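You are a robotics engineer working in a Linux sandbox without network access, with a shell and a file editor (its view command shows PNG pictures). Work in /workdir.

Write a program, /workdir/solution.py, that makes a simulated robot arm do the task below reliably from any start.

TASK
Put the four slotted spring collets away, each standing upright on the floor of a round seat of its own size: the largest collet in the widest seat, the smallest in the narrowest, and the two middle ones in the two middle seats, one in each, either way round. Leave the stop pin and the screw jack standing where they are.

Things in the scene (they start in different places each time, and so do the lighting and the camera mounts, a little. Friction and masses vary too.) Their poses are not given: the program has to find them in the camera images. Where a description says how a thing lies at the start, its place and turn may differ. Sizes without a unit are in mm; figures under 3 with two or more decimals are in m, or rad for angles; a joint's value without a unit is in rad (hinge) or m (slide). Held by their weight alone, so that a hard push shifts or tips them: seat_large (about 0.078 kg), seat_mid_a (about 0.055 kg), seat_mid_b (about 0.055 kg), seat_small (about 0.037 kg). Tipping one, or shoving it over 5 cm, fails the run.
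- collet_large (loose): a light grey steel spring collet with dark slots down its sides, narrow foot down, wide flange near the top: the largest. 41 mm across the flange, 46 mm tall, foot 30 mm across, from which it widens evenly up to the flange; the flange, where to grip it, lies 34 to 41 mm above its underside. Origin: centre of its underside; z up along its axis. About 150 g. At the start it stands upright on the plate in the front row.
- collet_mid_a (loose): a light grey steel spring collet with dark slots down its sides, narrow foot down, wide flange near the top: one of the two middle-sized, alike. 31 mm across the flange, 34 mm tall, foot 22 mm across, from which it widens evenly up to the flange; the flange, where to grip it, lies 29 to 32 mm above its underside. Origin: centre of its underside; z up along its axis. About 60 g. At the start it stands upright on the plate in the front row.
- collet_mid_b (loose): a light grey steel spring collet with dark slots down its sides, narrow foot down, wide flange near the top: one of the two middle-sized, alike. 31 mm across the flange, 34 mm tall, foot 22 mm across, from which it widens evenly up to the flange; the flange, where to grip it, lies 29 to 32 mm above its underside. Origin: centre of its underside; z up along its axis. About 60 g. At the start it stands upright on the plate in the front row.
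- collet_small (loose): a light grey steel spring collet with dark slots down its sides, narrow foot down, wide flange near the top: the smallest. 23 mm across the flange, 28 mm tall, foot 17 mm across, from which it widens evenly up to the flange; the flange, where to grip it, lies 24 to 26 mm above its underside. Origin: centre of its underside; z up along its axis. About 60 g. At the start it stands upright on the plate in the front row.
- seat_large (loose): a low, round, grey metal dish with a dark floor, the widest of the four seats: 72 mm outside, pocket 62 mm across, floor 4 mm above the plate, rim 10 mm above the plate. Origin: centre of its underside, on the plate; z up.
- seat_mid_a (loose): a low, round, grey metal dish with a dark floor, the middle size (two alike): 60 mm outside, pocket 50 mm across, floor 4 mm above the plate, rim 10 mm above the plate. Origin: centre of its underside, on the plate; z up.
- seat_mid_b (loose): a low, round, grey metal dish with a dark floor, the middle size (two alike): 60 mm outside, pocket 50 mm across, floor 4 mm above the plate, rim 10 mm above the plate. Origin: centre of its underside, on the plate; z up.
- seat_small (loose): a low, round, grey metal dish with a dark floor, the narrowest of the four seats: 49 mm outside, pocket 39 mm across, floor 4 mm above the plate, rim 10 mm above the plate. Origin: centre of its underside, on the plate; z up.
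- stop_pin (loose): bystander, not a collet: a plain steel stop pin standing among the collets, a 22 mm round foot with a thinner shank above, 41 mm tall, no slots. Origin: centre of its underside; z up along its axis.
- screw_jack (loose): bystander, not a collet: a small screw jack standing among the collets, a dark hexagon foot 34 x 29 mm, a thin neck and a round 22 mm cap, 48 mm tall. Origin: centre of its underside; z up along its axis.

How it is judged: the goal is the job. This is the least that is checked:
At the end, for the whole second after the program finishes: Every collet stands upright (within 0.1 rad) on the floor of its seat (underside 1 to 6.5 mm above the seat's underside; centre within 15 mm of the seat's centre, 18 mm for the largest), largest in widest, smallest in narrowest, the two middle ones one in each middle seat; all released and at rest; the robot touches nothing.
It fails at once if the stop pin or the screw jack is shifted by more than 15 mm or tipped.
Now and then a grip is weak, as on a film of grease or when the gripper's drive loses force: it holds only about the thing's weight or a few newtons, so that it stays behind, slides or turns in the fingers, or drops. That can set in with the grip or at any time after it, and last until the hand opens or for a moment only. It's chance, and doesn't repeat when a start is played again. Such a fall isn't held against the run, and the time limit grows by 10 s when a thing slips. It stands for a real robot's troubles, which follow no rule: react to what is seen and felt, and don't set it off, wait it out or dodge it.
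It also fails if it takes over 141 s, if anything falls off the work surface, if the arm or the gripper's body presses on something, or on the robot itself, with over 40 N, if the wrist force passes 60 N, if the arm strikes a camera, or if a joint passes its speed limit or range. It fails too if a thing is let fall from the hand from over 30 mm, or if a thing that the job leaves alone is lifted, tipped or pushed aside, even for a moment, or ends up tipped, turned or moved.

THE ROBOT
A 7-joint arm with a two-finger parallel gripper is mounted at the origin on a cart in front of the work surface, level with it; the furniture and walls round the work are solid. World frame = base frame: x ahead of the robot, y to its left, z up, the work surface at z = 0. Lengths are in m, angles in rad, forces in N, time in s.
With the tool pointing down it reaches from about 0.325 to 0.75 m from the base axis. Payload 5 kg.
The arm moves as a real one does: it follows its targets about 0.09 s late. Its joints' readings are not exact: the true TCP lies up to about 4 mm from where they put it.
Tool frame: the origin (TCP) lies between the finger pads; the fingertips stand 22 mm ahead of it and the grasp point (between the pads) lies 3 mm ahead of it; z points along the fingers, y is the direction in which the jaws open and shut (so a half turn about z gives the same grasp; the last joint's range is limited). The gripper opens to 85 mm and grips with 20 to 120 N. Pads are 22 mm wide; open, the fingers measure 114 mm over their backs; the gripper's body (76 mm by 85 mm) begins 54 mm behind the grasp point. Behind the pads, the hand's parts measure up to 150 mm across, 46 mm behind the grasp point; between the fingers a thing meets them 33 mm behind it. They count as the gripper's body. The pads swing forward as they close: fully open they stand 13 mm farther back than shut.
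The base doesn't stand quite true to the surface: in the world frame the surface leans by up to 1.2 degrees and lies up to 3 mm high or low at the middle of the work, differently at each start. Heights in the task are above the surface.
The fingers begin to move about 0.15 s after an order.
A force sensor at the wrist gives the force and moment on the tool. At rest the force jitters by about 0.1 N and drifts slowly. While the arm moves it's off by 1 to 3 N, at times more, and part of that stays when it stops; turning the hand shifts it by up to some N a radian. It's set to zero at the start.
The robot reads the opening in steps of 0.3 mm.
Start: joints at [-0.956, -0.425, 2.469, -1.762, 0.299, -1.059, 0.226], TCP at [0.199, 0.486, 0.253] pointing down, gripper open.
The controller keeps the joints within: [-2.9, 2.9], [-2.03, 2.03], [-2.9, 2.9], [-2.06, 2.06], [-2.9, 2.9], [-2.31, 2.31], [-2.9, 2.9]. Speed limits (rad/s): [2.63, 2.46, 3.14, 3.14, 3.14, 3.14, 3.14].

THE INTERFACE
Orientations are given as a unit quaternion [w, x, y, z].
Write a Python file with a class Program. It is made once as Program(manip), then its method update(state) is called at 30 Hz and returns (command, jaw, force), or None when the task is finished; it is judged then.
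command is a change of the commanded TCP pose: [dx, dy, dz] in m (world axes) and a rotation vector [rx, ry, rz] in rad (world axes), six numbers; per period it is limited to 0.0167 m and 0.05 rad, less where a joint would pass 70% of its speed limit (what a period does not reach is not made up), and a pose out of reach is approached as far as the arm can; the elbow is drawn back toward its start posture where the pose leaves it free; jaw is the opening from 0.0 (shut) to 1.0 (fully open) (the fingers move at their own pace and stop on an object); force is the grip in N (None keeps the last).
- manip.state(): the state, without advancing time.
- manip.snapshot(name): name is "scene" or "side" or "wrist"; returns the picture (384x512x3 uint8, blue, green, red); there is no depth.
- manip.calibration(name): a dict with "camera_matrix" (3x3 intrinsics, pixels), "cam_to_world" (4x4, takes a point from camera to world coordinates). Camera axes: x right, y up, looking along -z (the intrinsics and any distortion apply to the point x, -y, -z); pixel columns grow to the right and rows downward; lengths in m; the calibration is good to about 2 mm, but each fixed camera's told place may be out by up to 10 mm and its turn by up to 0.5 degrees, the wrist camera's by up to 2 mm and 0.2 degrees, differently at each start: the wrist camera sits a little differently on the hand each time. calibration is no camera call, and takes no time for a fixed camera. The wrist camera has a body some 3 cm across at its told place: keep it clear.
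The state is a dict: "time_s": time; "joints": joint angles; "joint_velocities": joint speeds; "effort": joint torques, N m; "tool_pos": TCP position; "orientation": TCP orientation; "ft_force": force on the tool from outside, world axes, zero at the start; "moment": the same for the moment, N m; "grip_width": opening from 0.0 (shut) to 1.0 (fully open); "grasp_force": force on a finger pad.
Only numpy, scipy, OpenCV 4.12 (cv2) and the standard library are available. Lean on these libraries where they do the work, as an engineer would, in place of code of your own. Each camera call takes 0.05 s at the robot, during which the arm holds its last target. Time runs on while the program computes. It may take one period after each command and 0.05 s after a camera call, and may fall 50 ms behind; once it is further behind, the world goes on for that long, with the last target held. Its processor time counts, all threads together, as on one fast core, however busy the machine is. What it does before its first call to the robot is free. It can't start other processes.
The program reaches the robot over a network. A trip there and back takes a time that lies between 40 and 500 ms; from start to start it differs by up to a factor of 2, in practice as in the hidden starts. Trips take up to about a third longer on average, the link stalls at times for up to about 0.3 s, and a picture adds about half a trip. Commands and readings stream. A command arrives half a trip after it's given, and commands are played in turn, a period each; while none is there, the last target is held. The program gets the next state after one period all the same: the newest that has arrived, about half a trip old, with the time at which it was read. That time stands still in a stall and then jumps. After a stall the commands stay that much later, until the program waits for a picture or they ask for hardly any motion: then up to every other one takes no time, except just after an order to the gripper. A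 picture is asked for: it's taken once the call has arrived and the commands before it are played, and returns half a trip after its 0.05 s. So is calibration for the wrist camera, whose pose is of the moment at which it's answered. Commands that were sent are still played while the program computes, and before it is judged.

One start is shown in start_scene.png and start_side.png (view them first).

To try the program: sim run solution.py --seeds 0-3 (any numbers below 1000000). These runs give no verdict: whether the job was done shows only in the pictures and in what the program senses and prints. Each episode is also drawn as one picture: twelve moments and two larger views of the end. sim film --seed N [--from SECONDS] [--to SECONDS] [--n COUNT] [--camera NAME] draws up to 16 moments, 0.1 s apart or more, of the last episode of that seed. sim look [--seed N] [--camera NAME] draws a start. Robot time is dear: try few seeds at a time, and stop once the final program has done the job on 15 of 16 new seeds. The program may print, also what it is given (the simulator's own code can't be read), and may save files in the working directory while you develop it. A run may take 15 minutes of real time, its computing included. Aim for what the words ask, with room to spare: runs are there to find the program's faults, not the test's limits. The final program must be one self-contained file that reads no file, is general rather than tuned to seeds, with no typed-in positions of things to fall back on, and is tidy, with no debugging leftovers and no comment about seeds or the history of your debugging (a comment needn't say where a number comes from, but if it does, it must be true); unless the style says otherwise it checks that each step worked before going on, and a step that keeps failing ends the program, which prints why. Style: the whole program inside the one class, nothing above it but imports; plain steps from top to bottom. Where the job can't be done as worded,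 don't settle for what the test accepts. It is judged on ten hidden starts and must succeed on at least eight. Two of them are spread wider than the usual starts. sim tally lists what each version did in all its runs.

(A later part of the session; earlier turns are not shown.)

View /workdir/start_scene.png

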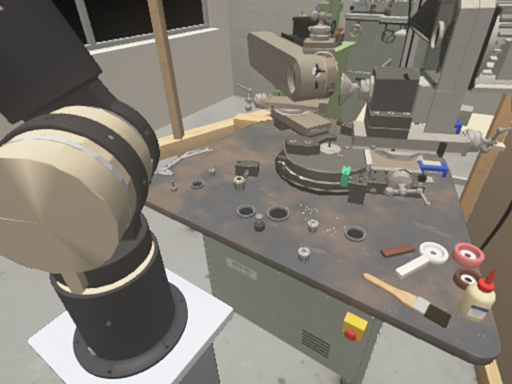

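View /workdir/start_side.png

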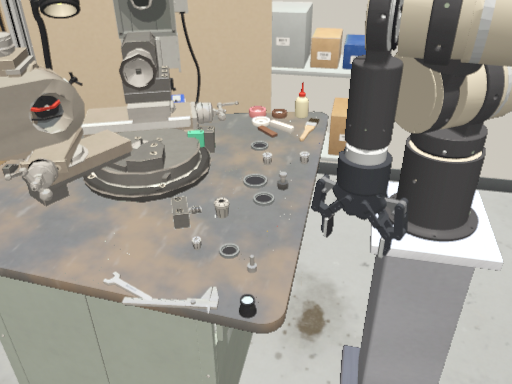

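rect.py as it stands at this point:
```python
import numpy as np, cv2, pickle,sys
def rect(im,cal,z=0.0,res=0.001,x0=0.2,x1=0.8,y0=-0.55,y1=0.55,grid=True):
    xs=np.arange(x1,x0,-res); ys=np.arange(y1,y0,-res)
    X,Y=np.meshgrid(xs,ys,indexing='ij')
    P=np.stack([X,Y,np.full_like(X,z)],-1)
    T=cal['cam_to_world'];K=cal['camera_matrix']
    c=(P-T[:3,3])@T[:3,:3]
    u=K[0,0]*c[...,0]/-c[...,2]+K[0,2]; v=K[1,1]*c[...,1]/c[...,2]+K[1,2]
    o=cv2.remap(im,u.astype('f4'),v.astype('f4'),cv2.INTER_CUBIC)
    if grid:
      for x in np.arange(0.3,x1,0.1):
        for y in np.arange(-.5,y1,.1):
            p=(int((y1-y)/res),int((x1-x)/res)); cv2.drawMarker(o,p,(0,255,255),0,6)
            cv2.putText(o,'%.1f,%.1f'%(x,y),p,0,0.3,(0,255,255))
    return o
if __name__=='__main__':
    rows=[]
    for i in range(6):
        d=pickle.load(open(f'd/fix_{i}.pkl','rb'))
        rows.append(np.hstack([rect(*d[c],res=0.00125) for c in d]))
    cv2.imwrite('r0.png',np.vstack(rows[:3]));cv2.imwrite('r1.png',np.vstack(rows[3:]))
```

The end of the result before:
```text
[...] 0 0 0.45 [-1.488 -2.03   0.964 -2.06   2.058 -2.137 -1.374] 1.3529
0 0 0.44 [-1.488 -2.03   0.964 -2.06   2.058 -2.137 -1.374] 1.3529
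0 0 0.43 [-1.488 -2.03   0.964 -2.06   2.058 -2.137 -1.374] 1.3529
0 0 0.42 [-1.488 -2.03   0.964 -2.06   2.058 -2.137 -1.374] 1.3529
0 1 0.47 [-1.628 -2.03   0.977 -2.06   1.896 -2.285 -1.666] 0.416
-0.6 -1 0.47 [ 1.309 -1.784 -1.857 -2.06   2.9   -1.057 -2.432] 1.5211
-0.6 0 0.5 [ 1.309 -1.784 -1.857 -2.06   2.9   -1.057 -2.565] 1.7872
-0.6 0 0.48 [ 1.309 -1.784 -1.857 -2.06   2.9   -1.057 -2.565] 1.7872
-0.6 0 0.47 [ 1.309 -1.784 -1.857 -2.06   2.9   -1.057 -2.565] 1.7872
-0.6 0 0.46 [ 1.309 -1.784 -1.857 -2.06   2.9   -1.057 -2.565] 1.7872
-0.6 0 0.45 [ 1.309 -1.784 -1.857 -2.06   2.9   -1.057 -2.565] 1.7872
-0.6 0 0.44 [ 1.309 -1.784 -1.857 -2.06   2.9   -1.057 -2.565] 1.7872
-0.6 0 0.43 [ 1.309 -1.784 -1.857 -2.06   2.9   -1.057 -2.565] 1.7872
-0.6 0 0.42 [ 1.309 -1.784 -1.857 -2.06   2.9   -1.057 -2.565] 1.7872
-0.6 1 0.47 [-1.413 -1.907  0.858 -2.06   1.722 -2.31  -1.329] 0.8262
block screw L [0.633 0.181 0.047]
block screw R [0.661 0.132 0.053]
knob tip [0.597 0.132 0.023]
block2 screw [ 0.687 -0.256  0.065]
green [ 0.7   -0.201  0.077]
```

```bash
cd /workdir; cat > z.py <<'E'
import pickle,cv2,numpy as np
from rect import rect
o,_=pickle.load(open('d/scanB.pkl','rb'))
a=rect(o[7][0],o[7][1],z=0.04,res=0.00025,x0=.40,x1=.53,y0=-0.08,y1=0.13,grid=False)
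b=rect(o[2][0],o[2][1],z=0.03,res=0.00025,x0=.40,x1=.53,y0=-0.13,y1=0.11,grid=False)
o,_=pickle.load(open('d/scan_1.pkl','rb'))
c=rect(o[6][0],o[6][1],z=0.01,res=0.00025,x0=.48,x1=.63,y0=-0.0,y1=0.21,grid=False)
d=rect(o[3][0],o[3][1],z=0.01,res=0.00025,x0=.41,x1=.56,y0=-0.29,y1=-0.05,grid=False)
f=lambda x,h,w:cv2.resize(x,(w,h))
cv2.imwrite('z.png',np.vstack([np.hstack([f(a,520,840),f(b,520,960)]),np.hstack([f(c,600,840),f(d,600,960)])]))
E
python3 z.py
```

View /workdir/z.png

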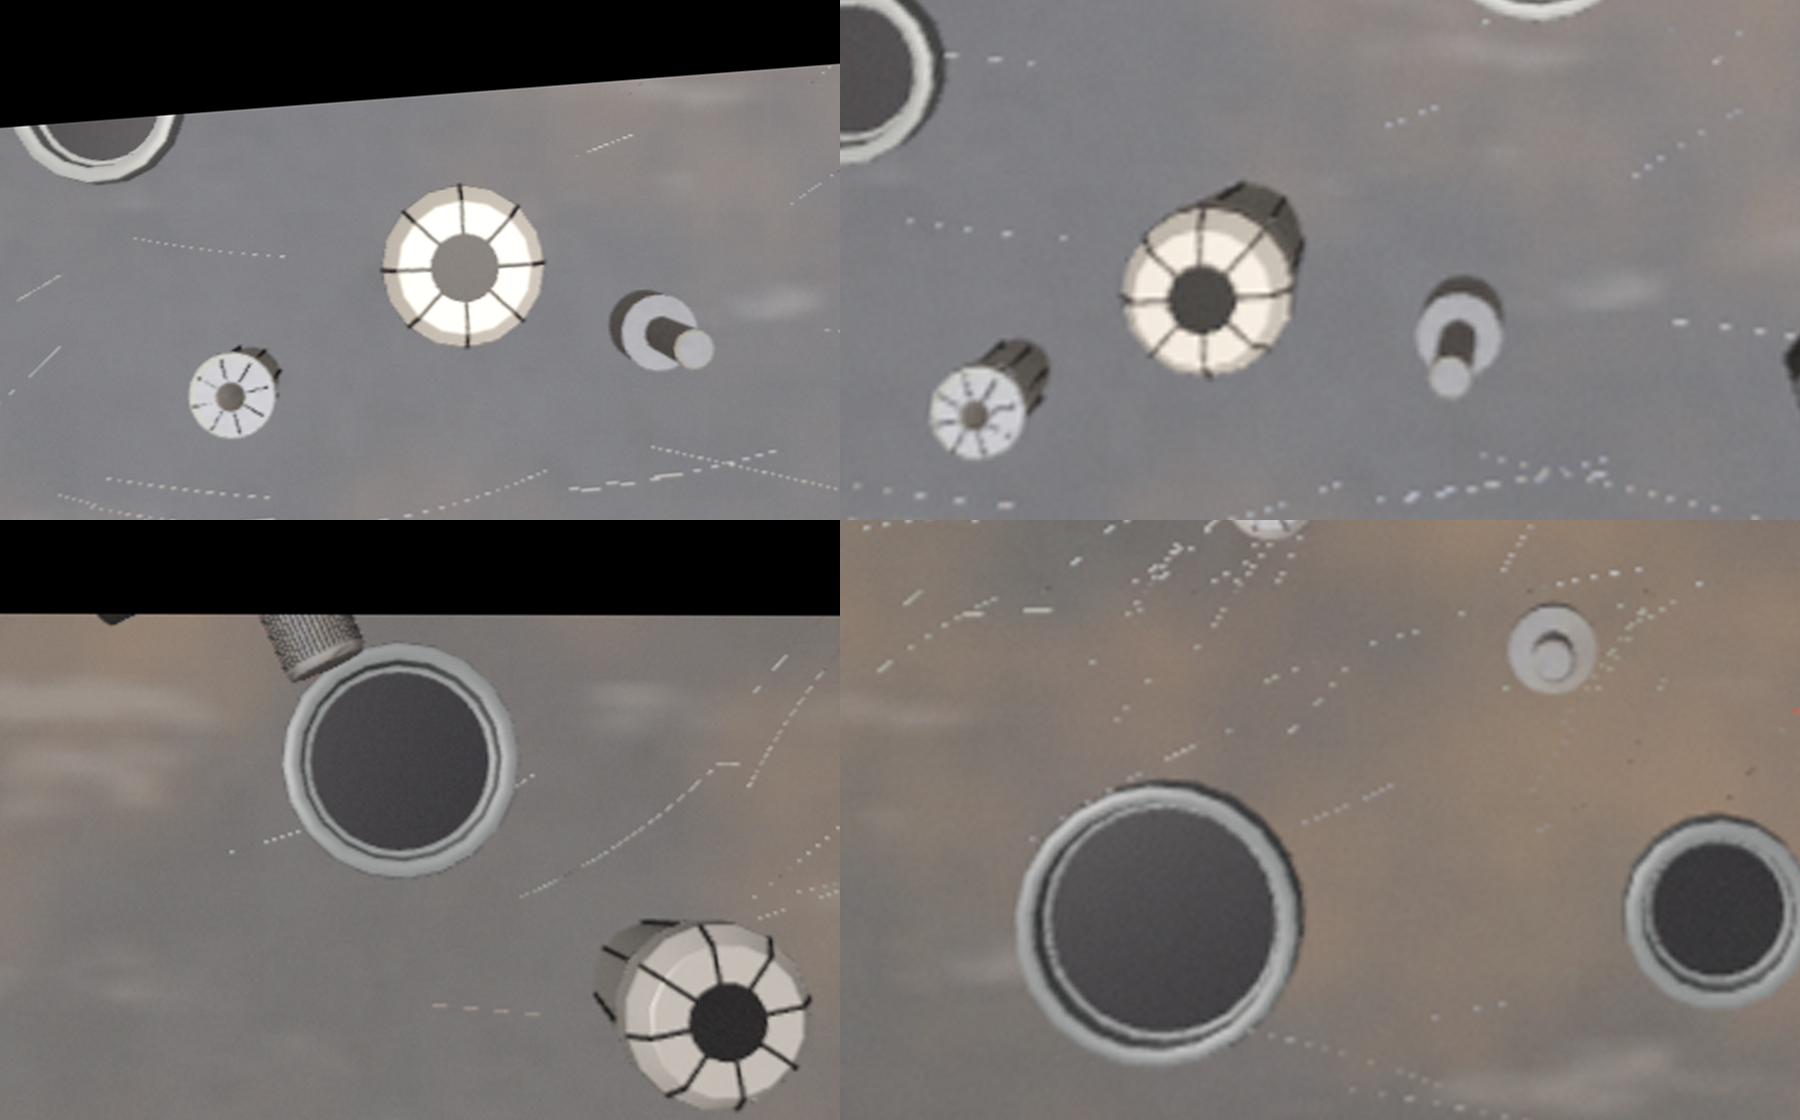

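```bash
cd /workdir; cat > per.py <<'E'
import pickle,cv2,numpy as np,time
from scipy.ndimage import maximum_filter
np.set_printoptions(precision=4,suppress=True,linewidth=200)
KINDS={'seatL':(.036,.010),'seatM':(.030,.010),'seatS':(.0245,.010),'colL':(.0205,.041),'colM':(.0155,.032),'colS':(.0115,.026),'cap':(.011,.048)}
def project(v,P):
    c=(P-v['eye'])@v['R']*[1,-1,-1]@v['K'].T
    return (c[...,:2]/c[...,2:]).astype('f4')
def sample(v,P,key='grey'):
    return cv2.remap(v[key],project(v,P),None,cv2.INTER_CUBIC,borderValue=np.nan)
def cands(v,r,z,lo,hi):
    st=.001
    X,Y=np.meshgrid(np.arange(lo[0],hi[0],st),np.arange(lo[1],hi[1],st))
    g=sample(v,np.dstack([X,Y,np.full_like(X,z)]))
    g=cv2.GaussianBlur(g,(5,5),.8)
    gy,gx=np.nan_to_num(np.gradient(g))
    n=np.sqrt(gx*gx+gy*gy+9)
    k=int(r/st)+3;b,a=np.mgrid[-k:k+1,-k:k+1];d=np.hypot(a,b)+1e-9
    w=np.exp(-.5*((d-r/st)/.7)**2);w/=w.sum()
    s=-cv2.filter2D(gx/n,-1,w*a/d,borderType=0)-cv2.filter2D(gy/n,-1,w*b/d,borderType=0)
    m=(s==maximum_filter(s,11))&(s>.3)
    return [(np.array([x,y,z]),q) for x,y,q in zip(X[m],Y[m],s[m])]
def fit(v,c,r):
    a=np.linspace(0,2*np.pi,96,endpoint=False);u=np.c_[np.cos(a),np.sin(a),0*a]
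    px=np.linalg.norm(c-v['eye'])/v['K'][0,0]
    rho=r
    for span in (.0025,.0015):
        t=rho+np.linspace(-span,span,31)
        P=c+u[:,None]*t[:,None]
        drop=np.nan_to_num(sample(v,P-u[:,None]*px*.6)-sample(v,P+u[:,None]*px*.6))
        e=t[drop.argmax(1)];seen=(drop.max(1)>6)&(e>t[0])&(e<t[-1])
        A=np.c_[u[:,:2],np.ones(96)];w=seen*1.
        for sc in (1,.7,.5,.4,.4):
            x=np.linalg.lstsq(A*w[:,None],e*w,rcond=None)[0];res=e-A@x
            w=seen/(1+(res/(sc*px))**2)
        c=c+[x[0],x[1],0];rho=x[2]
        if not .85<rho/r<1.15:return None
    q=(seen&(abs(res)<.6*px)).mean()
    ring=lambda f:sample(v,c+u[:,None]*np.array(f)[:,None]*rho)
    face=ring(np.linspace(.5,.75,5)).mean(1)
    F=abs(np.fft.rfft(face))/96
    return dict(c=c,rho=rho,q=q,p=v['eye']+(c-v['eye'])*r/rho,slots=F[8]/face.mean(),sl2=F[8]/(F[[5,6,7,9,10,11]].mean()+.2),face=face.mean(),std=face.std(),bore=ring([0.05,.15,.2]).mean(),rim=ring([1-.002/r]).mean(),out=ring([1+.003/r]).mean(),eye=v['eye'])
def view(im,cal):
    T=cal['cam_to_world'];return dict(grey=cv2.cvtColor(im,cv2.COLOR_BGR2GRAY).astype('f4'),eye=T[:3,3],R=T[:3,:3],K=cal['camera_matrix'])
if __name__=='__main__':
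  for f in ('scan_0','scan_1','scanB'):
    o,_=pickle.load(open(f'd/{f}.pkl','rb'));print(f)
    vs=[view(*a[:2]) for a in o[:4]];t=time.time()
    for k,(r,z) in KINDS.items():
        D=[]
        for i,v in enumerate(vs):
            for c,s in cands(v,r,z,(.3,v['eye'][1]-.3),(.72,v['eye'][1]+.3)):
                d=fit(v,c,r)
                if d and d['q']>.5:D.append((i,s,d))
        D.sort(key=lambda a:a[2]['c'][1])
        for i,s,d in D:print(k,i,'%.2f'%s,d['p']-[0,0,z],' '.join('%s %.2f'%(n,d[n]) for n in('q','slots','sl2','face','std','bore','rim','out')))
    print(time.time()-t)
E
python3 per.py
```

```text
scan_0
seatL 0 0.75 [ 0.5468  0.2908 -0.011 ] q 0.95 slots 0.00 sl2 0.13 face 119.21 std 3.72 bore 121.14 rim 175.66 out 120.30
seatL 1 0.77 [ 0.5476  0.2979 -0.0115] q 0.86 slots 0.00 sl2 0.47 face 75.24 std 4.74 bore 75.40 rim 168.80 out 124.18
seatM 3 0.69 [ 0.4556  0.0034 -0.0089] q 0.96 slots 0.00 sl2 0.21 face 70.77 std 10.43 bore 60.05 rim 155.08 out nan
seatM 2 0.69 [ 0.4502  0.0009 -0.0185] q 0.88 slots 0.00 sl2 0.17 face 101.49 std 2.80 bore 97.88 rim 179.89 out 123.66
seatM 1 0.63 [ 0.4489 -0.0054 -0.0153] q 0.82 slots 0.00 sl2 0.40 face 80.82 std 7.52 bore 71.54 rim 168.20 out 115.58
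seatM 2 0.71 [ 0.5716  0.0118 -0.0157] q 0.79 slots 0.00 sl2 0.05 face 121.95 std 3.84 bore 121.68 rim 185.60 out 129.24
seatM 1 0.56 [ 0.5693  0.0043 -0.019 ] q 0.76 slots 0.00 sl2 0.19 face 86.71 std 3.46 bore 83.77 rim 174.75 out 128.55
seatS 3 0.62 [ 0.481  -0.1199 -0.0217] q 0.94 slots 0.00 sl2 0.29 face 100.33 std 4.12 bore 88.88 rim 174.50 out 126.61
seatS 2 0.60 [ 0.4776 -0.1287 -0.0253] q 0.91 slots 0.00 sl2 0.53 face 105.78 std 2.40 bore 95.21 rim 178.60 out 131.99
seatS 1 0.42 [ 0.477  -0.133  -0.0162] q 0.56 slots nan sl2 nan face nan std nan bore 58.84 rim nan out nan
seatS 3 0.30 [ 0.4626 -0.011   0.0065] q 0.65 slots 0.00 sl2 0.10 face 60.07 std 1.01 bore 59.89 rim 132.38 out 96.67
colL 3 0.47 [ 0.5014 -0.2216 -0.0125] q 0.90 slots 0.04 sl2 5.66 face 211.24 std 21.63 bore 107.96 rim 150.12 out 133.86
colL 2 0.49 [ 0.4982 -0.2276 -0.0164] q 0.81 slots 0.00 sl2 0.18 face 165.68 std 29.99 bore 53.01 rim 162.21 out 126.56
colL 3 0.82 [ 0.4941 -0.1378  0.0043] q 0.95 slots 0.00 sl2 0.28 face 100.20 std 4.08 bore 88.89 rim 166.87 out 128.60
colL 2 0.83 [ 0.4912 -0.1159  0.0016] q 0.88 slots 0.00 sl2 0.54 face 105.80 std 2.49 bore 95.21 rim 171.25 out 132.70
colL 1 0.47 [ 0.4907 -0.0905  0.0091] q 0.56 slots nan sl2 nan face nan std nan bore 58.82 rim nan out nan
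colM 2 0.59 [ 0.5034 -0.213   0.0238] q 0.96 slots 0.08 sl2 12.88 face 163.30 std 24.77 bore 52.58 rim 184.18 out 144.75
colM 3 0.75 [ 0.5055 -0.2223  0.0224] q 0.99 slots 0.05 sl2 18.54 face 195.39 std 20.22 bore 107.44 rim 213.32 out 141.54
colM 2 0.95 [ 0.437   0.1508 -0.002 ] q 0.93 slots 0.01 sl2 1.54 face 196.68 std 10.22 bore 109.10 rim 189.86 out 113.78
colM 1 0.97 [ 0.4351  0.1502 -0.0026] q 1.00 slots 0.03 sl2 2.50 face 197.44 std 14.62 bore 106.27 rim 189.87 out 115.47
colM 0 0.96 [ 0.433   0.1478 -0.0058] q 0.97 slots 0.02 sl2 1.53 face 184.40 std 12.54 bore 101.79 rim 178.32 out 106.36
colM 0 0.96 [ 0.4588  0.2379 -0.0033] q 1.00 slots 0.03 sl2 2.59 face 185.05 std 13.60 bore 98.72 rim 175.89 out 112.30
colM 1 0.96 [ 0.4601  0.2396 -0.0013] q 0.97 slots 0.02 sl2 2.33 face 196.22 std 11.19 bore 106.85 rim 186.50 out 121.77
colS 2 0.97 [ 0.3794 -0.235  -0.0047] q 1.00 slots 0.00 sl2 0.46 face 177.23 std 4.83 bore 177.60 rim 177.08 out 114.24
colS 3 0.97 [ 0.3823 -0.2232 -0.0035] q 1.00 slots 0.00 sl2 0.52 face 173.85 std 4.52 bore 175.48 rim 174.74 out 110.47
colS 3 0.95 [ 0.4322 -0.1686 -0.0038] q 0.85 slots 0.02 sl2 2.29 face 198.95 std 11.45 bore 99.59 rim 182.50 out 116.40
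colS 2 0.96 [ 0.4287 -0.1688 -0.0066] q 0.92 slots 0.00 sl2 0.93 face 200.52 std 4.06 bore 107.58 rim 185.84 out 115.95
colS 3 0.74 [ 0.3096  0.0116 -0.0124] q 0.57 slots 0.01 sl2 0.90 face 149.68 std 48.67 bore 204.58 rim 137.19 out 47.55
colS 2 0.75 [ 0.3086  0.1912 -0.013 ] q 0.54 slots 0.01 sl2 0.85 face 153.26 std 49.10 bore 208.46 rim 140.52 out 49.38
colS 1 0.49 [ 0.4692  0.323  -0.0255] q 0.83 slots 0.00 sl2 0.05 face 148.19 std 39.61 bore 78.52 rim 155.88 out 120.16
colS 0 0.75 [ 0.4681  0.3138 -0.0276] q 0.91 slots 0.01 sl2 1.45 face 157.47 std 14.37 bore 76.02 rim 162.57 out 124.20
colS 1 0.74 [ 0.3092  0.3701 -0.0132] q 0.53 slots 0.01 sl2 0.96 face 152.49 std 49.03 bore 207.88 rim 140.02 out 48.87
colS 0 0.99 [ 0.3867  0.4422 -0.0069] q 0.85 slots 0.00 sl2 0.45 face 211.98 std 3.90 bore 214.25 rim 212.39 out 54.48
colS 0 0.74 [ 0.3091  0.5511 -0.011 ] q 0.54 slots 0.01 sl2 0.98 face 142.52 std 48.10 bore 197.28 rim 130.80 out 44.92
cap 3 0.94 [ 0.3902 -0.2235 -0.0113] q 1.00 slots 0.00 sl2 0.52 face 173.85 std 4.52 bore 175.48 rim 174.62 out 110.71
cap 2 0.94 [ 0.3872 -0.227  -0.0129] q 1.00 slots 0.00 sl2 0.45 face 177.23 std 4.83 bore 177.58 rim 177.04 out 114.40
cap 3 0.93 [ 0.4377 -0.1713 -0.0122] q 0.85 slots 0.02 sl2 2.25 face 198.89 std 11.45 bore 99.66 rim 183.81 out 116.51
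cap 2 0.94 [ 0.4343 -0.1637 -0.015 ] q 0.89 slots 0.00 sl2 0.92 face 200.51 std 4.06 bore 107.66 rim 186.89 out 116.07
cap 3 0.75 [ 0.3215  0.0002 -0.0191] q 0.56 slots 0.01 sl2 0.92 face 149.23 std 48.88 bore 204.58 rim 137.26 out 47.12
cap 2 0.75 [ 0.3199  0.1805 -0.0205] q 0.54 slots 0.01 sl2 0.86 face 153.57 std 48.89 bore 208.48 rim 140.94 out 48.98
cap 1 0.43 [ 0.4732  0.3146 -0.0329] q 0.83 slots 0.00 sl2 0.05 face 148.16 std 39.60 bore 78.55 rim 155.59 out 120.69
cap 0 0.67 [ 0.4721  0.3136 -0.0347] q 0.90 slots 0.01 sl2 1.45 face 157.48 std 14.36 bore 76.02 rim 162.45 out 125.07
cap 1 0.75 [ 0.3201  0.3597 -0.0211] q 0.53 slots 0.01 sl2 0.96 face 152.78 std 48.81 bore 207.89 rim 140.46 out 48.46
cap 0 0.98 [ 0.3943  0.4364 -0.0148] q 0.89 slots 0.00 sl2 0.44 face 211.97 std 3.90 bore 214.23 rim 212.56 out 54.01
cap 0 0.75 [ 0.3198  0.5408 -0.019 ] q 0.53 slots 0.01 sl2 0.96 face 143.44 std 47.63 bore 197.29 rim 131.53 out 44.37
9.175811529159546
scan_1
seatL 3 0.70 [ 0.455  -0.1255 -0.011 ] q 0.85 slots 0.00 sl2 0.34 face 77.99 std 6.72 bore 75.13 rim 167.44 out 116.01
seatL 2 0.58 [ 0.4517 -0.1278 -0.0126] q 0.93 slots 0.00 sl2 0.41 face 56.96 std 2.75 bore 54.97 rim 152.26 out 120.78
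seatL 1 0.47 [ 0.4496 -0.1319 -0.0124] q 0.58 slots nan sl2 nan face nan std nan bore 52.33 rim nan out nan
seatM 0 0.65 [ 0.5674  0.1025 -0.0115] q 0.91 slots 0.00 sl2 0.54 face 58.09 std 10.70 bore 48.15 rim 132.31 out 96.84
seatM 2 0.87 [ 0.5712  0.1151 -0.0078] q 0.99 slots 0.00 sl2 0.48 face 132.54 std 4.71 bore 131.75 rim 177.84 out 104.14
seatM 1 0.72 [ 0.5691  0.1113 -0.0113] q 0.90 slots 0.00 sl2 0.32 face 67.37 std 4.28 bore 65.70 rim 160.61 out 114.87
seatM 0 0.75 [ 0.5899  0.2809 -0.0103] q 0.93 slots 0.00 sl2 0.16 face 63.34 std 3.58 bore 60.58 rim 149.33 out 113.22
seatM 1 0.88 [ 0.5909  0.2884 -0.0047] q 1.00 slots 0.00 sl2 0.68 face 128.03 std 5.37 bore 126.43 rim 173.60 out 112.61
seatS 3 0.58 [ 0.4555 -0.2717 -0.0188] q 0.85 slots 0.00 sl2 0.27 face 72.22 std 9.97 bore 55.51 rim 154.62 out 125.15
seatS 2 0.56 [ 0.453  -0.2773 -0.02  ] q 1.00 slots 0.01 sl2 1.20 face 73.26 std 16.91 bore 54.03 rim 147.45 out 113.70
seatS 2 0.31 [ 0.5039  0.066  -0.0368] q 0.88 slots 0.04 sl2 3.01 face 197.70 std 23.14 bore 88.15 rim 144.29 out 109.04
seatS 2 0.45 [0.5702 0.0999 0.0152] q 0.57 slots 0.00 sl2 0.02 face 129.90 std 1.82 bore 131.03 rim 164.58 out 113.63
seatS 1 0.42 [0.5882 0.2737 0.0182] q 0.52 slots 0.00 sl2 0.20 face 124.92 std 2.93 bore 125.93 rim 159.94 out 113.14
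colL 3 0.82 [ 0.4726 -0.2651  0.0068] q 0.83 slots 0.00 sl2 0.27 face 72.05 std 9.91 bore 55.50 rim 154.15 out 125.49
colL 2 0.81 [ 0.4706 -0.2403  0.006 ] q 1.00 slots 0.01 sl2 1.22 face 73.21 std 16.88 bore 54.03 rim 147.34 out 115.26
colL 2 0.64 [ 0.5132  0.0471 -0.008 ] q 0.85 slots 0.04 sl2 2.97 face 197.62 std 23.07 bore 88.15 rim 147.19 out 109.76
colL 1 0.62 [ 0.5092  0.0405 -0.0208] q 0.65 slots 0.01 sl2 0.34 face 161.01 std 30.35 bore 43.60 rim 165.93 out 111.34
colM 2 0.65 [ 0.3506 -0.3114 -0.0123] q 0.97 slots 0.00 sl2 0.25 face 178.99 std 15.88 bore 143.06 rim 181.84 out nan
colM 1 0.45 [0.5145 0.0493 0.0283] q 0.93 slots 0.08 sl2 13.91 face 156.38 std 25.11 bore 43.29 rim 176.81 out 137.64
colM 2 0.66 [0.5164 0.0401 0.0267] q 0.94 slots 0.06 sl2 17.26 face 184.27 std 21.81 bore 88.21 rim 203.68 out 123.59
colM 0 0.95 [ 0.381   0.1765 -0.0024] q 0.93 slots 0.02 sl2 1.05 face 167.28 std 16.83 bore 125.63 rim 170.14 out 105.73
colM 1 0.96 [0.3839 0.1801 0.0017] q 0.98 slots 0.03 sl2 2.10 face 177.11 std 15.61 bore 100.41 rim 176.37 out 108.36
colM 2 0.95 [0.3865 0.1791 0.0025] q 0.97 slots 0.02 sl2 1.29 face 178.28 std 15.33 bore 94.43 rim 177.37 out 114.50
colS 2 0.60 [ 0.356  -0.3028 -0.0102] q 0.59 slots 0.02 sl2 2.03 face 158.97 std 29.97 bore 178.63 rim 148.48 out 123.35
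colS 3 0.65 [ 0.5256 -0.2279 -0.0341] q 1.00 slots 0.00 sl2 0.48 face 157.45 std 6.92 bore 161.67 rim 160.64 out 127.32
colS 2 0.47 [ 0.5234 -0.2349 -0.0339] q 0.84 slots 0.01 sl2 0.62 face 144.65 std 26.06 bore 105.62 rim 150.49 out 123.17
colS 3 0.91 [ 0.567  -0.1603 -0.0039] q 0.97 slots 0.03 sl2 3.29 face 185.45 std 12.57 bore 82.38 rim 166.92 out 122.04
colS 2 0.89 [ 0.5648 -0.1629 -0.0203] q 0.77 slots 0.01 sl2 0.70 face 181.93 std 15.80 bore 126.15 rim 183.98 out 122.49
colS 3 0.76 [ 0.3057  0.0088 -0.0144] q 0.53 slots 0.01 sl2 0.71 face 151.20 std 48.57 bore 204.78 rim 135.59 out 43.79
colS 2 0.75 [ 0.3047  0.1895 -0.0151] q 0.55 slots 0.01 sl2 0.58 face 150.39 std 49.58 bore 205.90 rim 136.60 out 44.71
colS 0 0.95 [0.4475 0.3108 0.0067] q 0.99 slots 0.00 sl2 0.28 face 154.67 std 1.22 bore 154.88 rim 155.31 out 107.07
colS 1 0.94 [0.4492 0.3233 0.0106] q 1.00 slots 0.00 sl2 0.46 face 162.01 std 1.17 bore 162.26 rim 162.88 out 115.36
colS 1 0.75 [ 0.3064  0.368  -0.0136] q 0.54 slots 0.01 sl2 0.61 face 147.75 std 49.30 bore 202.59 rim 133.73 out 42.83
colS 0 0.99 [ 0.3873  0.439  -0.0001] q 0.97 slots 0.00 sl2 0.33 face 200.74 std 1.55 bore 201.40 rim 202.31 out 48.98
colS 0 0.74 [ 0.3045  0.5493 -0.0154] q 0.53 slots 0.01 sl2 0.69 face 141.19 std 47.50 bore 194.21 rim 126.80 out 39.98
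cap 2 0.54 [ 0.3761 -0.2788 -0.0016] q 0.54 slots 0.03 sl2 3.41 face 153.85 std 32.73 bore 170.19 rim 142.12 out 126.45
cap 3 0.53 [ 0.5271 -0.228  -0.0412] q 1.00 slots 0.00 sl2 0.49 face 157.45 std 6.92 bore 161.62 rim 160.55 out 127.45
cap 3 0.89 [ 0.5668 -0.1634 -0.0119] q 0.96 slots 0.03 sl2 3.26 face 185.44 std 12.52 bore 82.49 rim 167.98 out 122.06
cap 2 0.86 [ 0.5647 -0.158  -0.028 ] q 0.76 slots 0.01 sl2 0.69 face 181.93 std 15.75 bore 126.16 rim 184.10 out 122.49
cap 3 0.75 [ 0.3173 -0.0021 -0.0215] q 0.55 slots 0.01 sl2 0.71 face 150.76 std 48.80 bore 204.72 rim 136.00 out 43.16
cap 2 0.74 [ 0.3168  0.1783 -0.0216] q 0.54 slots 0.01 sl2 0.59 face 150.74 std 49.39 bore 205.90 rim 137.07 out 43.97
cap 0 0.94 [ 0.4523  0.3107 -0.0021] q 1.00 slots 0.00 sl2 0.27 face 154.67 std 1.22 bore 154.88 rim 155.28 out 107.25
cap 1 0.93 [0.4539 0.3152 0.0012] q 1.00 slots 0.00 sl2 0.45 face 162.01 std 1.17 bore 162.26 rim 162.77 out 115.53
cap 1 0.74 [ 0.3183  0.3567 -0.0201] q 0.55 slots 0.01 sl2 0.60 face 147.05 std 49.70 bore 202.57 rim 133.91 out 42.29
cap 0 0.99 [ 0.3948  0.4335 -0.0086] q 0.96 slots 0.00 sl2 0.33 face 200.75 std 1.54 bore 201.41 rim 202.07 out 48.02
cap 0 0.74 [ 0.3171  0.5374 -0.0212] q 0.53 slots 0.01 sl2 0.69 face 140.26 std 47.97 bore 194.09 rim 126.91 out 39.45
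8.891097784042358
scanB
seatL 3 0.63 [ 0.564  -0.5042 -0.0172] q 0.61 slots 0.00 sl2 0.57 face 215.48 std 12.69 bore 135.09 rim 200.45 out 122.93
seatL 3 0.69 [ 0.5935 -0.2589 -0.0169] q 1.00 slots 0.00 sl2 0.10 face 134.06 std 3.55 bore 135.30 rim 209.77 out 132.57
seatL 2 0.56 [ 0.59   -0.2637 -0.0184] q 0.99 slots 0.00 sl2 0.45 face 100.29 std 5.03 bore 95.16 rim 201.58 out 125.35
seatM 3 0.51 [ 0.566  -0.4773  0.0313] q 0.90 slots 0.00 sl2 0.39 face 214.84 std 13.99 bore 148.84 rim 230.90 out 126.76
seatM 2 0.33 [ 0.5888 -0.2479  0.0066] q 0.60 slots 0.00 sl2 0.21 face 96.51 std 4.40 bore 96.43 rim 174.39 out 141.68
seatM 3 0.85 [ 0.5537 -0.0604 -0.0082] q 0.99 slots 0.00 sl2 0.10 face 89.93 std 11.07 bore 77.25 rim 191.56 out 121.54
seatM 2 0.82 [ 0.5496 -0.0625 -0.015 ] q 0.98 slots 0.00 sl2 0.16 face 141.41 std 2.53 bore 138.29 rim 213.31 out 136.43
seatM 1 0.72 [ 0.5465 -0.0686 -0.0162] q 0.99 slots 0.00 sl2 0.80 face 105.98 std 7.52 bore 96.01 rim 201.51 out 123.26
seatM 0 0.91 [ 0.5052  0.3144 -0.0082] q 0.99 slots 0.00 sl2 0.09 face 126.85 std 2.68 bore 121.78 rim 200.76 out 130.57
seatM 1 0.92 [ 0.5074  0.3187 -0.002 ] q 1.00 slots 0.00 sl2 0.53 face 92.31 std 10.78 bore 79.82 rim 195.07 out 126.47
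seatS 1 0.31 [ 0.5492 -0.0526  0.0087] q 0.58 slots 0.00 sl2 0.14 face 96.99 std 3.50 bore 96.99 rim 180.49 out 137.61
seatS 1 0.42 [ 0.4304 -0.0071 -0.0442] q 0.56 slots 0.02 sl2 0.89 face 215.05 std 27.39 bore 87.00 rim 186.29 out 116.04
seatS 0 0.87 [ 0.5005  0.1133 -0.0136] q 0.99 slots 0.01 sl2 0.94 face 96.66 std 8.57 bore 83.12 rim 189.13 out 102.99
seatS 1 0.91 [ 0.5019  0.121  -0.0128] q 0.99 slots 0.00 sl2 0.52 face 141.93 std 2.33 bore 129.53 rim 211.22 out 127.79
seatS 2 0.92 [ 0.5063  0.1247 -0.006 ] q 0.99 slots 0.00 sl2 0.39 face 98.54 std 12.99 bore 79.85 rim 195.29 out 114.42
colL 2 0.84 [ 0.4577  0.0177 -0.0102] q 0.79 slots 0.02 sl2 0.91 face 212.46 std 27.02 bore 75.33 rim 193.10 out 116.35
colL 1 0.82 [ 0.4544  0.0126 -0.011 ] q 0.90 slots 0.02 sl2 1.05 face 216.10 std 27.37 bore 87.13 rim 189.38 out 116.36
colL 2 0.51 [0.5186 0.091  0.0229] q 0.99 slots 0.00 sl2 0.36 face 98.59 std 12.98 bore 79.85 rim 195.09 out 118.44
colL 1 0.74 [0.5148 0.1206 0.0172] q 0.99 slots 0.00 sl2 0.55 face 141.92 std 2.34 bore 129.53 rim 212.09 out 127.40
colL 0 0.78 [0.5136 0.1468 0.0164] q 1.00 slots 0.01 sl2 0.97 face 96.67 std 8.57 bore 83.12 rim 189.37 out 106.88
colM 3 0.73 [ 0.5673 -0.4674  0.0243] q 0.58 slots 0.00 sl2 0.70 face 230.84 std 10.89 bore 114.54 rim 235.13 out 204.40
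colM 3 0.94 [ 0.5051 -0.2597 -0.006 ] q 1.00 slots 0.05 sl2 9.44 face 187.91 std 18.28 bore 99.05 rim 195.30 out 140.55
colM 2 0.92 [ 0.5013 -0.2599 -0.0094] q 0.96 slots 0.01 sl2 1.16 face 196.95 std 8.73 bore 99.68 rim 197.41 out 127.07
colM 1 0.70 [0.465  0.0212 0.0318] q 0.85 slots 0.06 sl2 10.91 face 213.01 std 24.96 bore 86.10 rim 232.06 out 149.36
colM 2 0.59 [0.4677 0.0097 0.0317] q 0.83 slots 0.06 sl2 16.64 face 206.38 std 23.98 bore 75.46 rim 226.43 out 152.57
colM 0 0.96 [0.4246 0.2872 0.0037] q 0.96 slots 0.02 sl2 2.23 face 189.24 std 8.34 bore 94.89 rim 190.25 out 119.02
colM 1 0.93 [0.4266 0.2867 0.0066] q 0.98 slots 0.02 sl2 1.42 face 195.14 std 13.29 bore 113.98 rim 198.37 out 128.32
colS 1 0.54 [ 0.4106 -0.1665 -0.0066] q 0.65 slots nan sl2 nan face nan std nan bore 174.48 rim nan out nan
colS 2 0.97 [ 0.4155 -0.1515 -0.0021] q 1.00 slots 0.00 sl2 0.25 face 177.30 std 1.10 bore 177.51 rim 178.34 out 112.30
colS 3 0.97 [ 0.4213 -0.1422  0.0034] q 0.99 slots 0.00 sl2 0.30 face 173.81 std 1.17 bore 173.88 rim 175.07 out 111.18
colS 3 0.66 [ 0.4373 -0.0347 -0.0264] q 0.84 slots 0.00 sl2 0.35 face 146.43 std 37.21 bore 74.46 rim 155.37 out 105.09
colS 2 0.80 [ 0.4334 -0.0412 -0.0281] q 0.82 slots 0.00 sl2 0.05 face 158.69 std 25.51 bore 75.22 rim 172.95 out 121.64
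colS 1 0.54 [ 0.4285 -0.051  -0.0333] q 0.84 slots 0.00 sl2 0.16 face 146.88 std 40.86 bore 73.09 rim 156.61 out 113.70
colS 3 0.72 [ 0.3358 -0.0415  0.0133] q 0.51 slots 0.01 sl2 0.80 face 173.52 std 64.60 bore 243.91 rim 155.12 out 45.90
colS 0 0.94 [ 0.4203  0.0753 -0.0025] q 0.98 slots 0.02 sl2 0.97 face 176.20 std 17.20 bore 93.69 rim 180.27 out 106.90
colS 1 0.95 [0.4236 0.0775 0.0026] q 0.95 slots 0.04 sl2 2.72 face 191.73 std 16.23 bore 96.80 rim 195.05 out 117.30
colS 2 0.95 [0.4277 0.0749 0.0058] q 0.99 slots 0.04 sl2 1.99 face 189.22 std 18.39 bore 108.15 rim 193.48 out 117.09
colS 2 0.39 [0.6186 0.1368 0.0034] q 0.52 slots 0.01 sl2 0.95 face 128.24 std 21.19 bore 128.70 rim 119.17 out 90.71
colS 2 0.72 [0.3363 0.157  0.0143] q 0.54 slots 0.01 sl2 0.85 face 173.61 std 66.16 bore 246.84 rim 156.92 out 47.38
colS 0 0.64 [ 0.6423  0.1507 -0.0474] q 1.00 slots 0.00 sl2 0.46 face 72.42 std 3.18 bore 112.19 rim 103.35 out nan
colS 1 0.59 [ 0.6434  0.1934 -0.0434] q 0.97 slots 0.01 sl2 2.04 face 79.53 std 3.71 bore 121.91 rim 109.61 out nan
colS 0 0.99 [0.3902 0.4394 0.0024] q 0.93 slots 0.00 sl2 0.15 face 213.15 std 0.26 bore 213.06 rim 214.94 out 54.71
colS 0 0.72 [0.3356 0.5578 0.0147] q 0.51 slots 0.01 sl2 0.82 face 166.44 std 63.63 bore 235.41 rim 148.06 out 42.64
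cap 3 0.97 [ 0.4281 -0.1481 -0.0041] q 0.98 slots 0.00 sl2 0.30 face 173.81 std 1.18 bore 173.88 rim 174.96 out 111.24
cap 2 0.97 [ 0.4228 -0.1484 -0.0088] q 1.00 slots 0.00 sl2 0.24 face 177.31 std 1.10 bore 177.51 rim 178.28 out 112.59
cap 1 0.53 [ 0.4177 -0.1544 -0.0138] q 0.65 slots nan sl2 nan face nan std nan bore 174.49 rim nan out nan
cap 3 0.63 [ 0.4435 -0.0453 -0.0324] q 0.84 slots 0.00 sl2 0.35 face 146.44 std 37.18 bore 74.47 rim 155.11 out 105.35
cap 2 0.77 [ 0.44   -0.043  -0.0337] q 0.82 slots 0.00 sl2 0.05 face 158.77 std 25.47 bore 75.22 rim 172.75 out 121.98
cap 1 0.50 [ 0.435  -0.0437 -0.0392] q 0.84 slots 0.00 sl2 0.15 face 146.85 std 40.89 bore 73.07 rim 156.30 out 114.25
cap 2 0.96 [ 0.4345  0.068  -0.0012] q 0.98 slots 0.04 sl2 2.03 face 189.23 std 18.45 bore 108.12 rim 193.31 out 117.07
cap 1 0.96 [ 0.4303  0.0793 -0.0049] q 0.94 slots 0.04 sl2 2.63 face 191.68 std 16.28 bore 97.01 rim 194.60 out 117.38
cap 0 0.93 [ 0.4273  0.0859 -0.0093] q 0.98 slots 0.02 sl2 0.95 face 176.20 std 17.19 bore 93.80 rim 179.82 out 106.26
cap 0 0.57 [ 0.6396  0.158  -0.0523] q 1.00 slots 0.00 sl2 0.46 face 72.37 std 3.20 bore 112.20 rim 93.18 out nan
cap 1 0.58 [ 0.6407  0.1901 -0.0485] q 0.95 slots 0.01 sl2 2.08 face 79.51 std 3.68 bore 121.94 rim 98.92 out nan
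cap 0 0.99 [ 0.3988  0.434  -0.0041] q 0.94 slots 0.00 sl2 0.15 face 213.16 std 0.26 bore 213.06 rim 215.08 out 53.94
cap 0 0.73 [0.3457 0.548  0.0064] q 0.51 slots 0.01 sl2 0.80 face 167.81 std 63.04 bore 235.37 rim 148.82 out 42.41
9.05288052558899
```

```bash
cd /workdir; python3 -m cProfile -s tottime per.py | grep -A14 'function calls'
```

```text
         1543265 function calls (1528057 primitive calls) in 30.649 seconds

   Ordered by: internal time

   ncalls  tottime  percall  cumtime  percall filename:lineno(function)
      168   14.033    0.084   14.033    0.084 {filter2D}
    10790    5.551    0.001    5.717    0.001 per.py:5(project)
     1503    1.710    0.001    8.101    0.005 per.py:22(fit)
    10790    1.315    0.000    1.315    0.000 {remap}
    14135    0.908    0.000    1.421    0.000 _linalg.py:2442(lstsq)
      168    0.779    0.005    0.779    0.005 {built-in method scipy.ndimage._nd_image.min_or_max_filter1d}
       84    0.591    0.007    0.594    0.007 _shape_base_impl.py:676(dstack)
     2911    0.380    0.000    0.727    0.000 _type_check_impl.py:373(nan_to_num)
       84    0.374    0.004   21.012    0.250 per.py:10(cands)
     4330    0.281    0.000    0.360    0.000 _index_tricks_impl.py:344(__getitem__)
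```

```bash
cd /workdir; cat > per.py <<'E'
import pickle,cv2,numpy as np,time,itertools
from scipy import fft, ndimage
np.set_printoptions(precision=4,suppress=True,linewidth=200)
def flatten(view, low, high, z):
    step=(view['eye'][2]-z)/view['K'][0,0]
    size=((np.array(high)-low)/step).astype(int)
    plane=np.c_[[step,0,0],[0,step,0],np.r_[low,z]-view['eye']]
    H=view['K']@np.diag([1,-1,-1])@view['R'].T@plane
    return cv2.warpPerspective(view['grey'],H,tuple(size),flags=cv2.INTER_CUBIC|cv2.WARP_INVERSE_MAP,borderMode=cv2.BORDER_REPLICATE),step
def polar(flat,c,radii):
    a=np.linspace(0,2*np.pi,96,endpoint=False)[:,None]
    return cv2.remap(flat,(c[0]+np.cos(a)*radii).astype('f4'),(c[1]+np.sin(a)*radii).astype('f4'),cv2.INTER_CUBIC,borderMode=cv2.BORDER_REPLICATE)
def fit(flat,c,r):
    a=np.linspace(0,2*np.pi,96,endpoint=False);A=np.c_[np.cos(a),np.sin(a),np.ones(96)]
    for span in (max(2,.08*r),1.4):
        t=np.linspace(-span,span,29)
        drop=polar(flat,c,r+t-.6)-polar(flat,c,r+t+.6)
        e=t[drop.argmax(1)];seen=(drop.max(1)>5)&(abs(e)<span)
        w=seen*1.
        for sc in (1,.6,.4,.4):
            x=np.linalg.lstsq(A*w[:,None],e*w,rcond=None)[0];res=e-A@x
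            w=seen/(1+(res/sc)**2)
        c=c+x[:2];r+=x[2]
    return c,r,(seen&(abs(res)<.6)).mean()
def circles(view,low,high,z,radii):
    flat,step=flatten(view,low,high,z)
    g=cv2.GaussianBlur(flat,(5,5),.8);gy,gx=np.gradient(g)
    shape=[fft.next_fast_len(n) for n in flat.shape]
    field=fft.fft2((gx+1j*gy)/np.sqrt(gx*gx+gy*gy+9),shape)
    out=[]
    for r in np.array(radii)/step:
        k=int(r)+4;b,a=np.mgrid[-k:k+1,-k:k+1];d=np.hypot(a,b)+1e-9
        w=np.exp(-.5*((d-r)/.9)**2)
        ker=(w*(a-1j*b)/d/w.sum()).astype('c8')
        s=fft.ifft2(field*fft.fft2(ker,shape)).real[k:flat.shape[0],k:flat.shape[1]].copy()
        for v,u in np.argwhere((s>.33)&(s==cv2.dilate(s,np.ones((11,11))))):
            c,rho,q=fit(flat,np.array([u,v],float),r)
            if q<.55 or any(np.hypot(*(c-o['c']))<2 and abs(rho-o['rho'])<1 for o in out):continue
            ring=lambda *f:polar(flat,c,rho*np.array(f))
            p=np.r_[low+c*step,z]-view['eye']
            face=ring(.55,.65,.75)
            out.append(dict(c=c,rho=rho,q=q,s=s[v,u],eye=view['eye'],ray=p/-p[2],size=rho*step/-p[2],feat=np.array([np.median(ring(.08,.16)),np.median(ring(.44)),np.median(face),np.median(ring(.92)),np.median(ring(1.2)),face.std()])))
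    return out
def meet(cs):
    A=np.vstack([np.c_[np.eye(2),c['ray'][:2]] for c in cs])
    b=np.concatenate([c['eye'][:2]+c['ray'][:2]*c['eye'][2] for c in cs])
    p=np.linalg.lstsq(A,b,rcond=None)[0]
    R=np.array([c['size']*(c['eye'][2]-p[2]) for c in cs])
    return p,R.mean(),abs(A@p-b).max(),np.ptp(R)
def view(im,cal):
    T=cal['cam_to_world'];return dict(grey=cv2.cvtColor(im,cv2.COLOR_BGR2GRAY).astype('f4'),eye=T[:3,3],R=T[:3,:3],K=cal['camera_matrix'])
if __name__=='__main__':
  for f in ('scan_0','scan_1','scanB'):
    o,_=pickle.load(open(f'd/{f}.pkl','rb'));print(f)
    vs=[view(*a[:2]) for a in o[:4]];t=time.process_time()
    C=[circles(v,(.3,v['eye'][1]-.29),(.70,v['eye'][1]+.29),.025,[.0105,.0118,.0158,.0172,.0214,.0228,.028,.0338]) for v in vs]
    print(time.process_time()-t)
    for i in range(3):
        for a,b in itertools.product(C[i],C[i+1]):
            p,R,e,dr=meet([a,b])
            if -.02<p[2]<.07 and e<.002 and dr<.001:print(i,p*1000,'R %.2f e %.2f dr %.2f'%(R*1e3,e*1e3,dr*1e3),'%.2f %.2f s %.2f %.2f'%(a['q'],b['q'],a['s'],b['s']),a['feat'].astype(int),b['feat'].astype(int))
E
python3 per.py
```

```text
scan_0
1.4186910050000001
0 [473.3343 313.5477  16.8219] R 10.86 e 0.34 dr 0.03 0.90 0.82 s 0.86 0.60 [ 76 131 160 159 130  14] [ 78 127 168 168 134  40]
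0 [435.2347 150.1252  30.7959] R 15.35 e 0.37 dr 0.15 0.97 1.00 s 0.94 0.95 [ 99 182 187 180 112  14] [105 203 202 190 121  15]
0 [460.4666 238.8181  32.7799] R 15.38 e 0.31 dr 0.11 0.99 0.98 s 0.93 0.93 [ 98 190 188 178 118  14] [106 200 197 188 128  13]
0 [547.683  291.5449  11.3325] R 34.62 e 0.38 dr 0.07 0.94 0.88 s 0.83 0.84 [121 120 119 168 123   4] [ 75  74  74 150 132   5]
1 [436.5973 150.0954  31.107 ] R 15.44 e 0.87 dr 0.05 1.00 0.94 s 0.95 0.93 [105 203 202 190 121  15] [106 196 198 192 120  12]
1 [ 481.1739 -123.9896    5.6757] R 23.28 e 1.30 dr 0.57 0.64 0.92 s 0.42 0.77 [ 58  58  59 149 126  21] [ 95  94  98 177 132  26]
1 [453.6302  -1.1793   5.6393] R 28.85 e 1.22 dr 0.40 0.83 0.90 s 0.77 0.81 [ 71  71  74 167 124  24] [ 97  96 101 167 124  11]
1 [570.114    9.5498   5.8366] R 28.79 e 1.12 dr 0.17 0.83 0.85 s 0.72 0.82 [ 84  83  86 164 129  12] [121 121 122 180 129   4]
2 [ 391.6486 -223.5824   41.0479] R 10.81 e 1.07 dr 0.07 1.00 1.00 s 0.92 0.90 [177 177 176 172 121   5] [175 173 172 171 118   4]
2 [ 430.4611 -168.3249   20.7401] R 11.50 e 1.20 dr 0.10 0.90 0.89 s 0.96 0.93 [102 202 203 177 121   8] [ 98 194 203 175 120  13]
2 [ 501.5104 -221.9243   40.2678] R 16.29 e 1.24 dr 0.11 0.95 0.99 s 0.55 0.68 [ 52  50 191 196 142  28] [106 104 215 224 144  24]
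2 [ 501.4567 -221.7895   35.0172] R 19.96 e 1.17 dr 0.19 0.79 0.85 s 0.50 0.48 [ 52 139 193 161 136  40] [107 175 221 157 132  21]
2 [ 483.1934 -124.5758    3.1804] R 23.29 e 1.30 dr 0.25 0.92 0.92 s 0.77 0.65 [ 95  94  98 177 132  26] [ 88  89  93 173 128  24]
2 [456.7916  -1.6137   8.4265] R 28.88 e 1.05 dr 0.93 0.90 0.92 s 0.81 0.85 [ 97  96 101 167 124  11] [ 59  59  61 153 119  23]
scan_1
1.449981614
0 [456.3656 310.601   56.29  ] R 10.68 e 0.14 dr 0.13 1.00 0.98 s 0.80 0.77 [154 154 154 153 121   1] [161 162 162 161 130   1]
0 [385.5092 179.5693  36.9312] R 15.23 e 0.29 dr 0.16 0.91 0.99 s 0.93 0.93 [127 162 174 174 109  18] [ 95 178 183 182 115  17]
0 [567.9102 112.1222  14.4448] R 28.59 e 0.82 dr 0.07 0.86 0.86 s 0.78 0.82 [ 48  48  48 135 105  23] [ 65  65  66 159 114   7]
0 [589.1088 282.4314  17.8204] R 28.60 e 0.71 dr 0.57 0.91 0.91 s 0.84 0.91 [ 60  60  61 149 115   9] [126 125 125 179 121  12]
1 [513.0267  44.6994  44.5524] R 16.31 e 1.02 dr 0.09 0.81 0.97 s 0.44 0.58 [ 42  40 185 188 122  28] [ 88  84 206 214 118  25]
1 [384.5927 180.2276  32.943 ] R 15.54 e 1.09 dr 0.05 0.99 0.95 s 0.93 0.92 [ 95 178 183 182 115  17] [ 91 178 185 180 117  17]
1 [513.0437  45.4949  38.2414] R 19.77 e 0.87 dr 0.82 0.66 0.90 s 0.62 0.63 [ 43 118 186 173 115  40] [ 88 160 210 145 116  24]
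1 [569.9476 111.8206   8.8366] R 29.22 e 1.08 dr 0.35 0.86 0.96 s 0.82 0.91 [ 65  65  66 159 114   7] [131 130 129 182 116  13]
1 [ 453.3493 -125.8993    5.8454] R 35.21 e 1.09 dr 0.20 0.62 0.91 s 0.49 0.73 [ 52  52  52 140 112  15] [ 54  55  55 148 120   9]
2 [ 525.8754 -228.0109    5.0898] R 11.03 e 1.04 dr 0.03 0.84 1.00 s 0.58 0.86 [106 125 162 159 124  27] [164 137 162 160 126   8]
2 [ 565.9249 -159.1208   16.7686] R 11.40 e 1.19 dr 0.61 0.71 0.89 s 0.87 0.90 [123 165 191 182 124  17] [ 73 191 190 166 119  13]
2 [ 457.1867 -270.6278    0.2597] R 23.80 e 1.03 dr 0.08 0.94 0.80 s 0.73 0.71 [ 54  54  55 147 121  30] [ 55  56  58 153 125  28]
2 [ 454.8956 -126.6202    2.8292] R 35.47 e 1.42 dr 0.08 0.91 0.84 s 0.73 0.82 [ 54  55  55 148 120   9] [ 75  74  77 158 120  13]
scanB
1.2647417939999999
0 [422.112   77.2709  26.4694] R 11.48 e 0.52 dr 0.16 0.93 0.94 s 0.79 0.80 [ 86 174 185 184 114  18] [ 92 181 200 195 124  17]
0 [632.0509 180.6329  48.399 ] R 9.53 e 0.73 dr 0.11 1.00 1.00 s 0.60 0.55 [113  88  74 181 113  21] [122  96  81 191 123  23]
0 [425.6277 287.3815  37.2836] R 15.51 e 0.29 dr 0.12 1.00 0.96 s 0.93 0.90 [ 93 186 192 192 130   9] [112 191 202 204 140  15]
0 [504.1039 120.894   10.3914] R 23.60 e 0.56 dr 0.01 0.99 0.99 s 0.62 0.55 [ 83  83  85 189 116  31] [129 128 133 211 126  21]
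0 [508.4458 314.5314  15.5297] R 29.10 e 0.47 dr 0.53 1.00 0.94 s 0.91 0.82 [121 121 124 201 130  18] [ 80  79  81 194 139  29]
1 [ 423.092  -147.763    42.4309] R 10.86 e 1.34 dr 0.08 0.70 1.00 s 0.69 0.92 [174 174 174 172 124   1] [177 177 177 173 123   1]
1 [437.4309 -42.588   11.367 ] R 11.03 e 1.38 dr 0.15 0.83 0.83 s 0.63 0.77 [ 73 141 173 165 123  42] [ 75 137 174 169 124  27]
1 [424.0114  77.2622  26.5531] R 11.60 e 1.34 dr 0.09 0.94 0.97 s 0.80 0.75 [ 92 181 200 195 124  17] [106 177 199 198 126  19]
1 [459.2608  15.2615  44.9301] R 16.41 e 1.38 dr 0.07 0.82 0.84 s 0.66 0.57 [ 85  89 237 241 136  27] [ 75  76 229 238 137  27]
1 [459.1513  15.3648  38.9088] R 20.02 e 1.42 dr 0.13 0.90 0.80 s 0.79 0.80 [ 87 185 240 186 126  34] [ 75 176 236 194 126  31]
1 [506.2778 120.867   10.8497] R 23.80 e 1.52 dr 0.47 0.99 0.93 s 0.55 0.38 [129 128 133 211 126  21] [ 80  80  81 194 126  37]
1 [548.996  -63.0522   5.129 ] R 29.14 e 1.44 dr 0.03 0.98 1.00 s 0.86 0.91 [ 95  95  99 203 135  24] [138 138 140 217 136  11]
2 [ 426.1287 -147.7008   42.9161] R 10.97 e 1.46 dr 0.19 1.00 0.97 s 0.92 0.89 [177 177 177 173 123   1] [173 173 173 168 121   1]
2 [440.4669 -42.6604  11.6742] R 11.09 e 1.54 dr 0.02 0.83 0.83 s 0.77 0.72 [ 75 137 174 169 124  27] [ 73 136 170 165 119  38]
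2 [ 503.0515 -259.544    23.2721] R 15.53 e 1.54 dr 0.08 0.96 1.00 s 0.90 0.90 [ 98 196 200 201 141  10] [ 97 193 196 200 141  19]
2 [552.276 -63.161   6.425] R 29.32 e 1.73 dr 0.53 1.00 0.94 s 0.91 0.88 [138 138 140 217 136  11] [ 77  77  79 190 132  29]
2 [ 591.5736 -259.3932    0.4555] R 35.18 e 1.75 dr 0.13 1.00 1.00 s 0.76 0.87 [ 95  95  97 200 131  23] [135 135 133 211 131   4]
```

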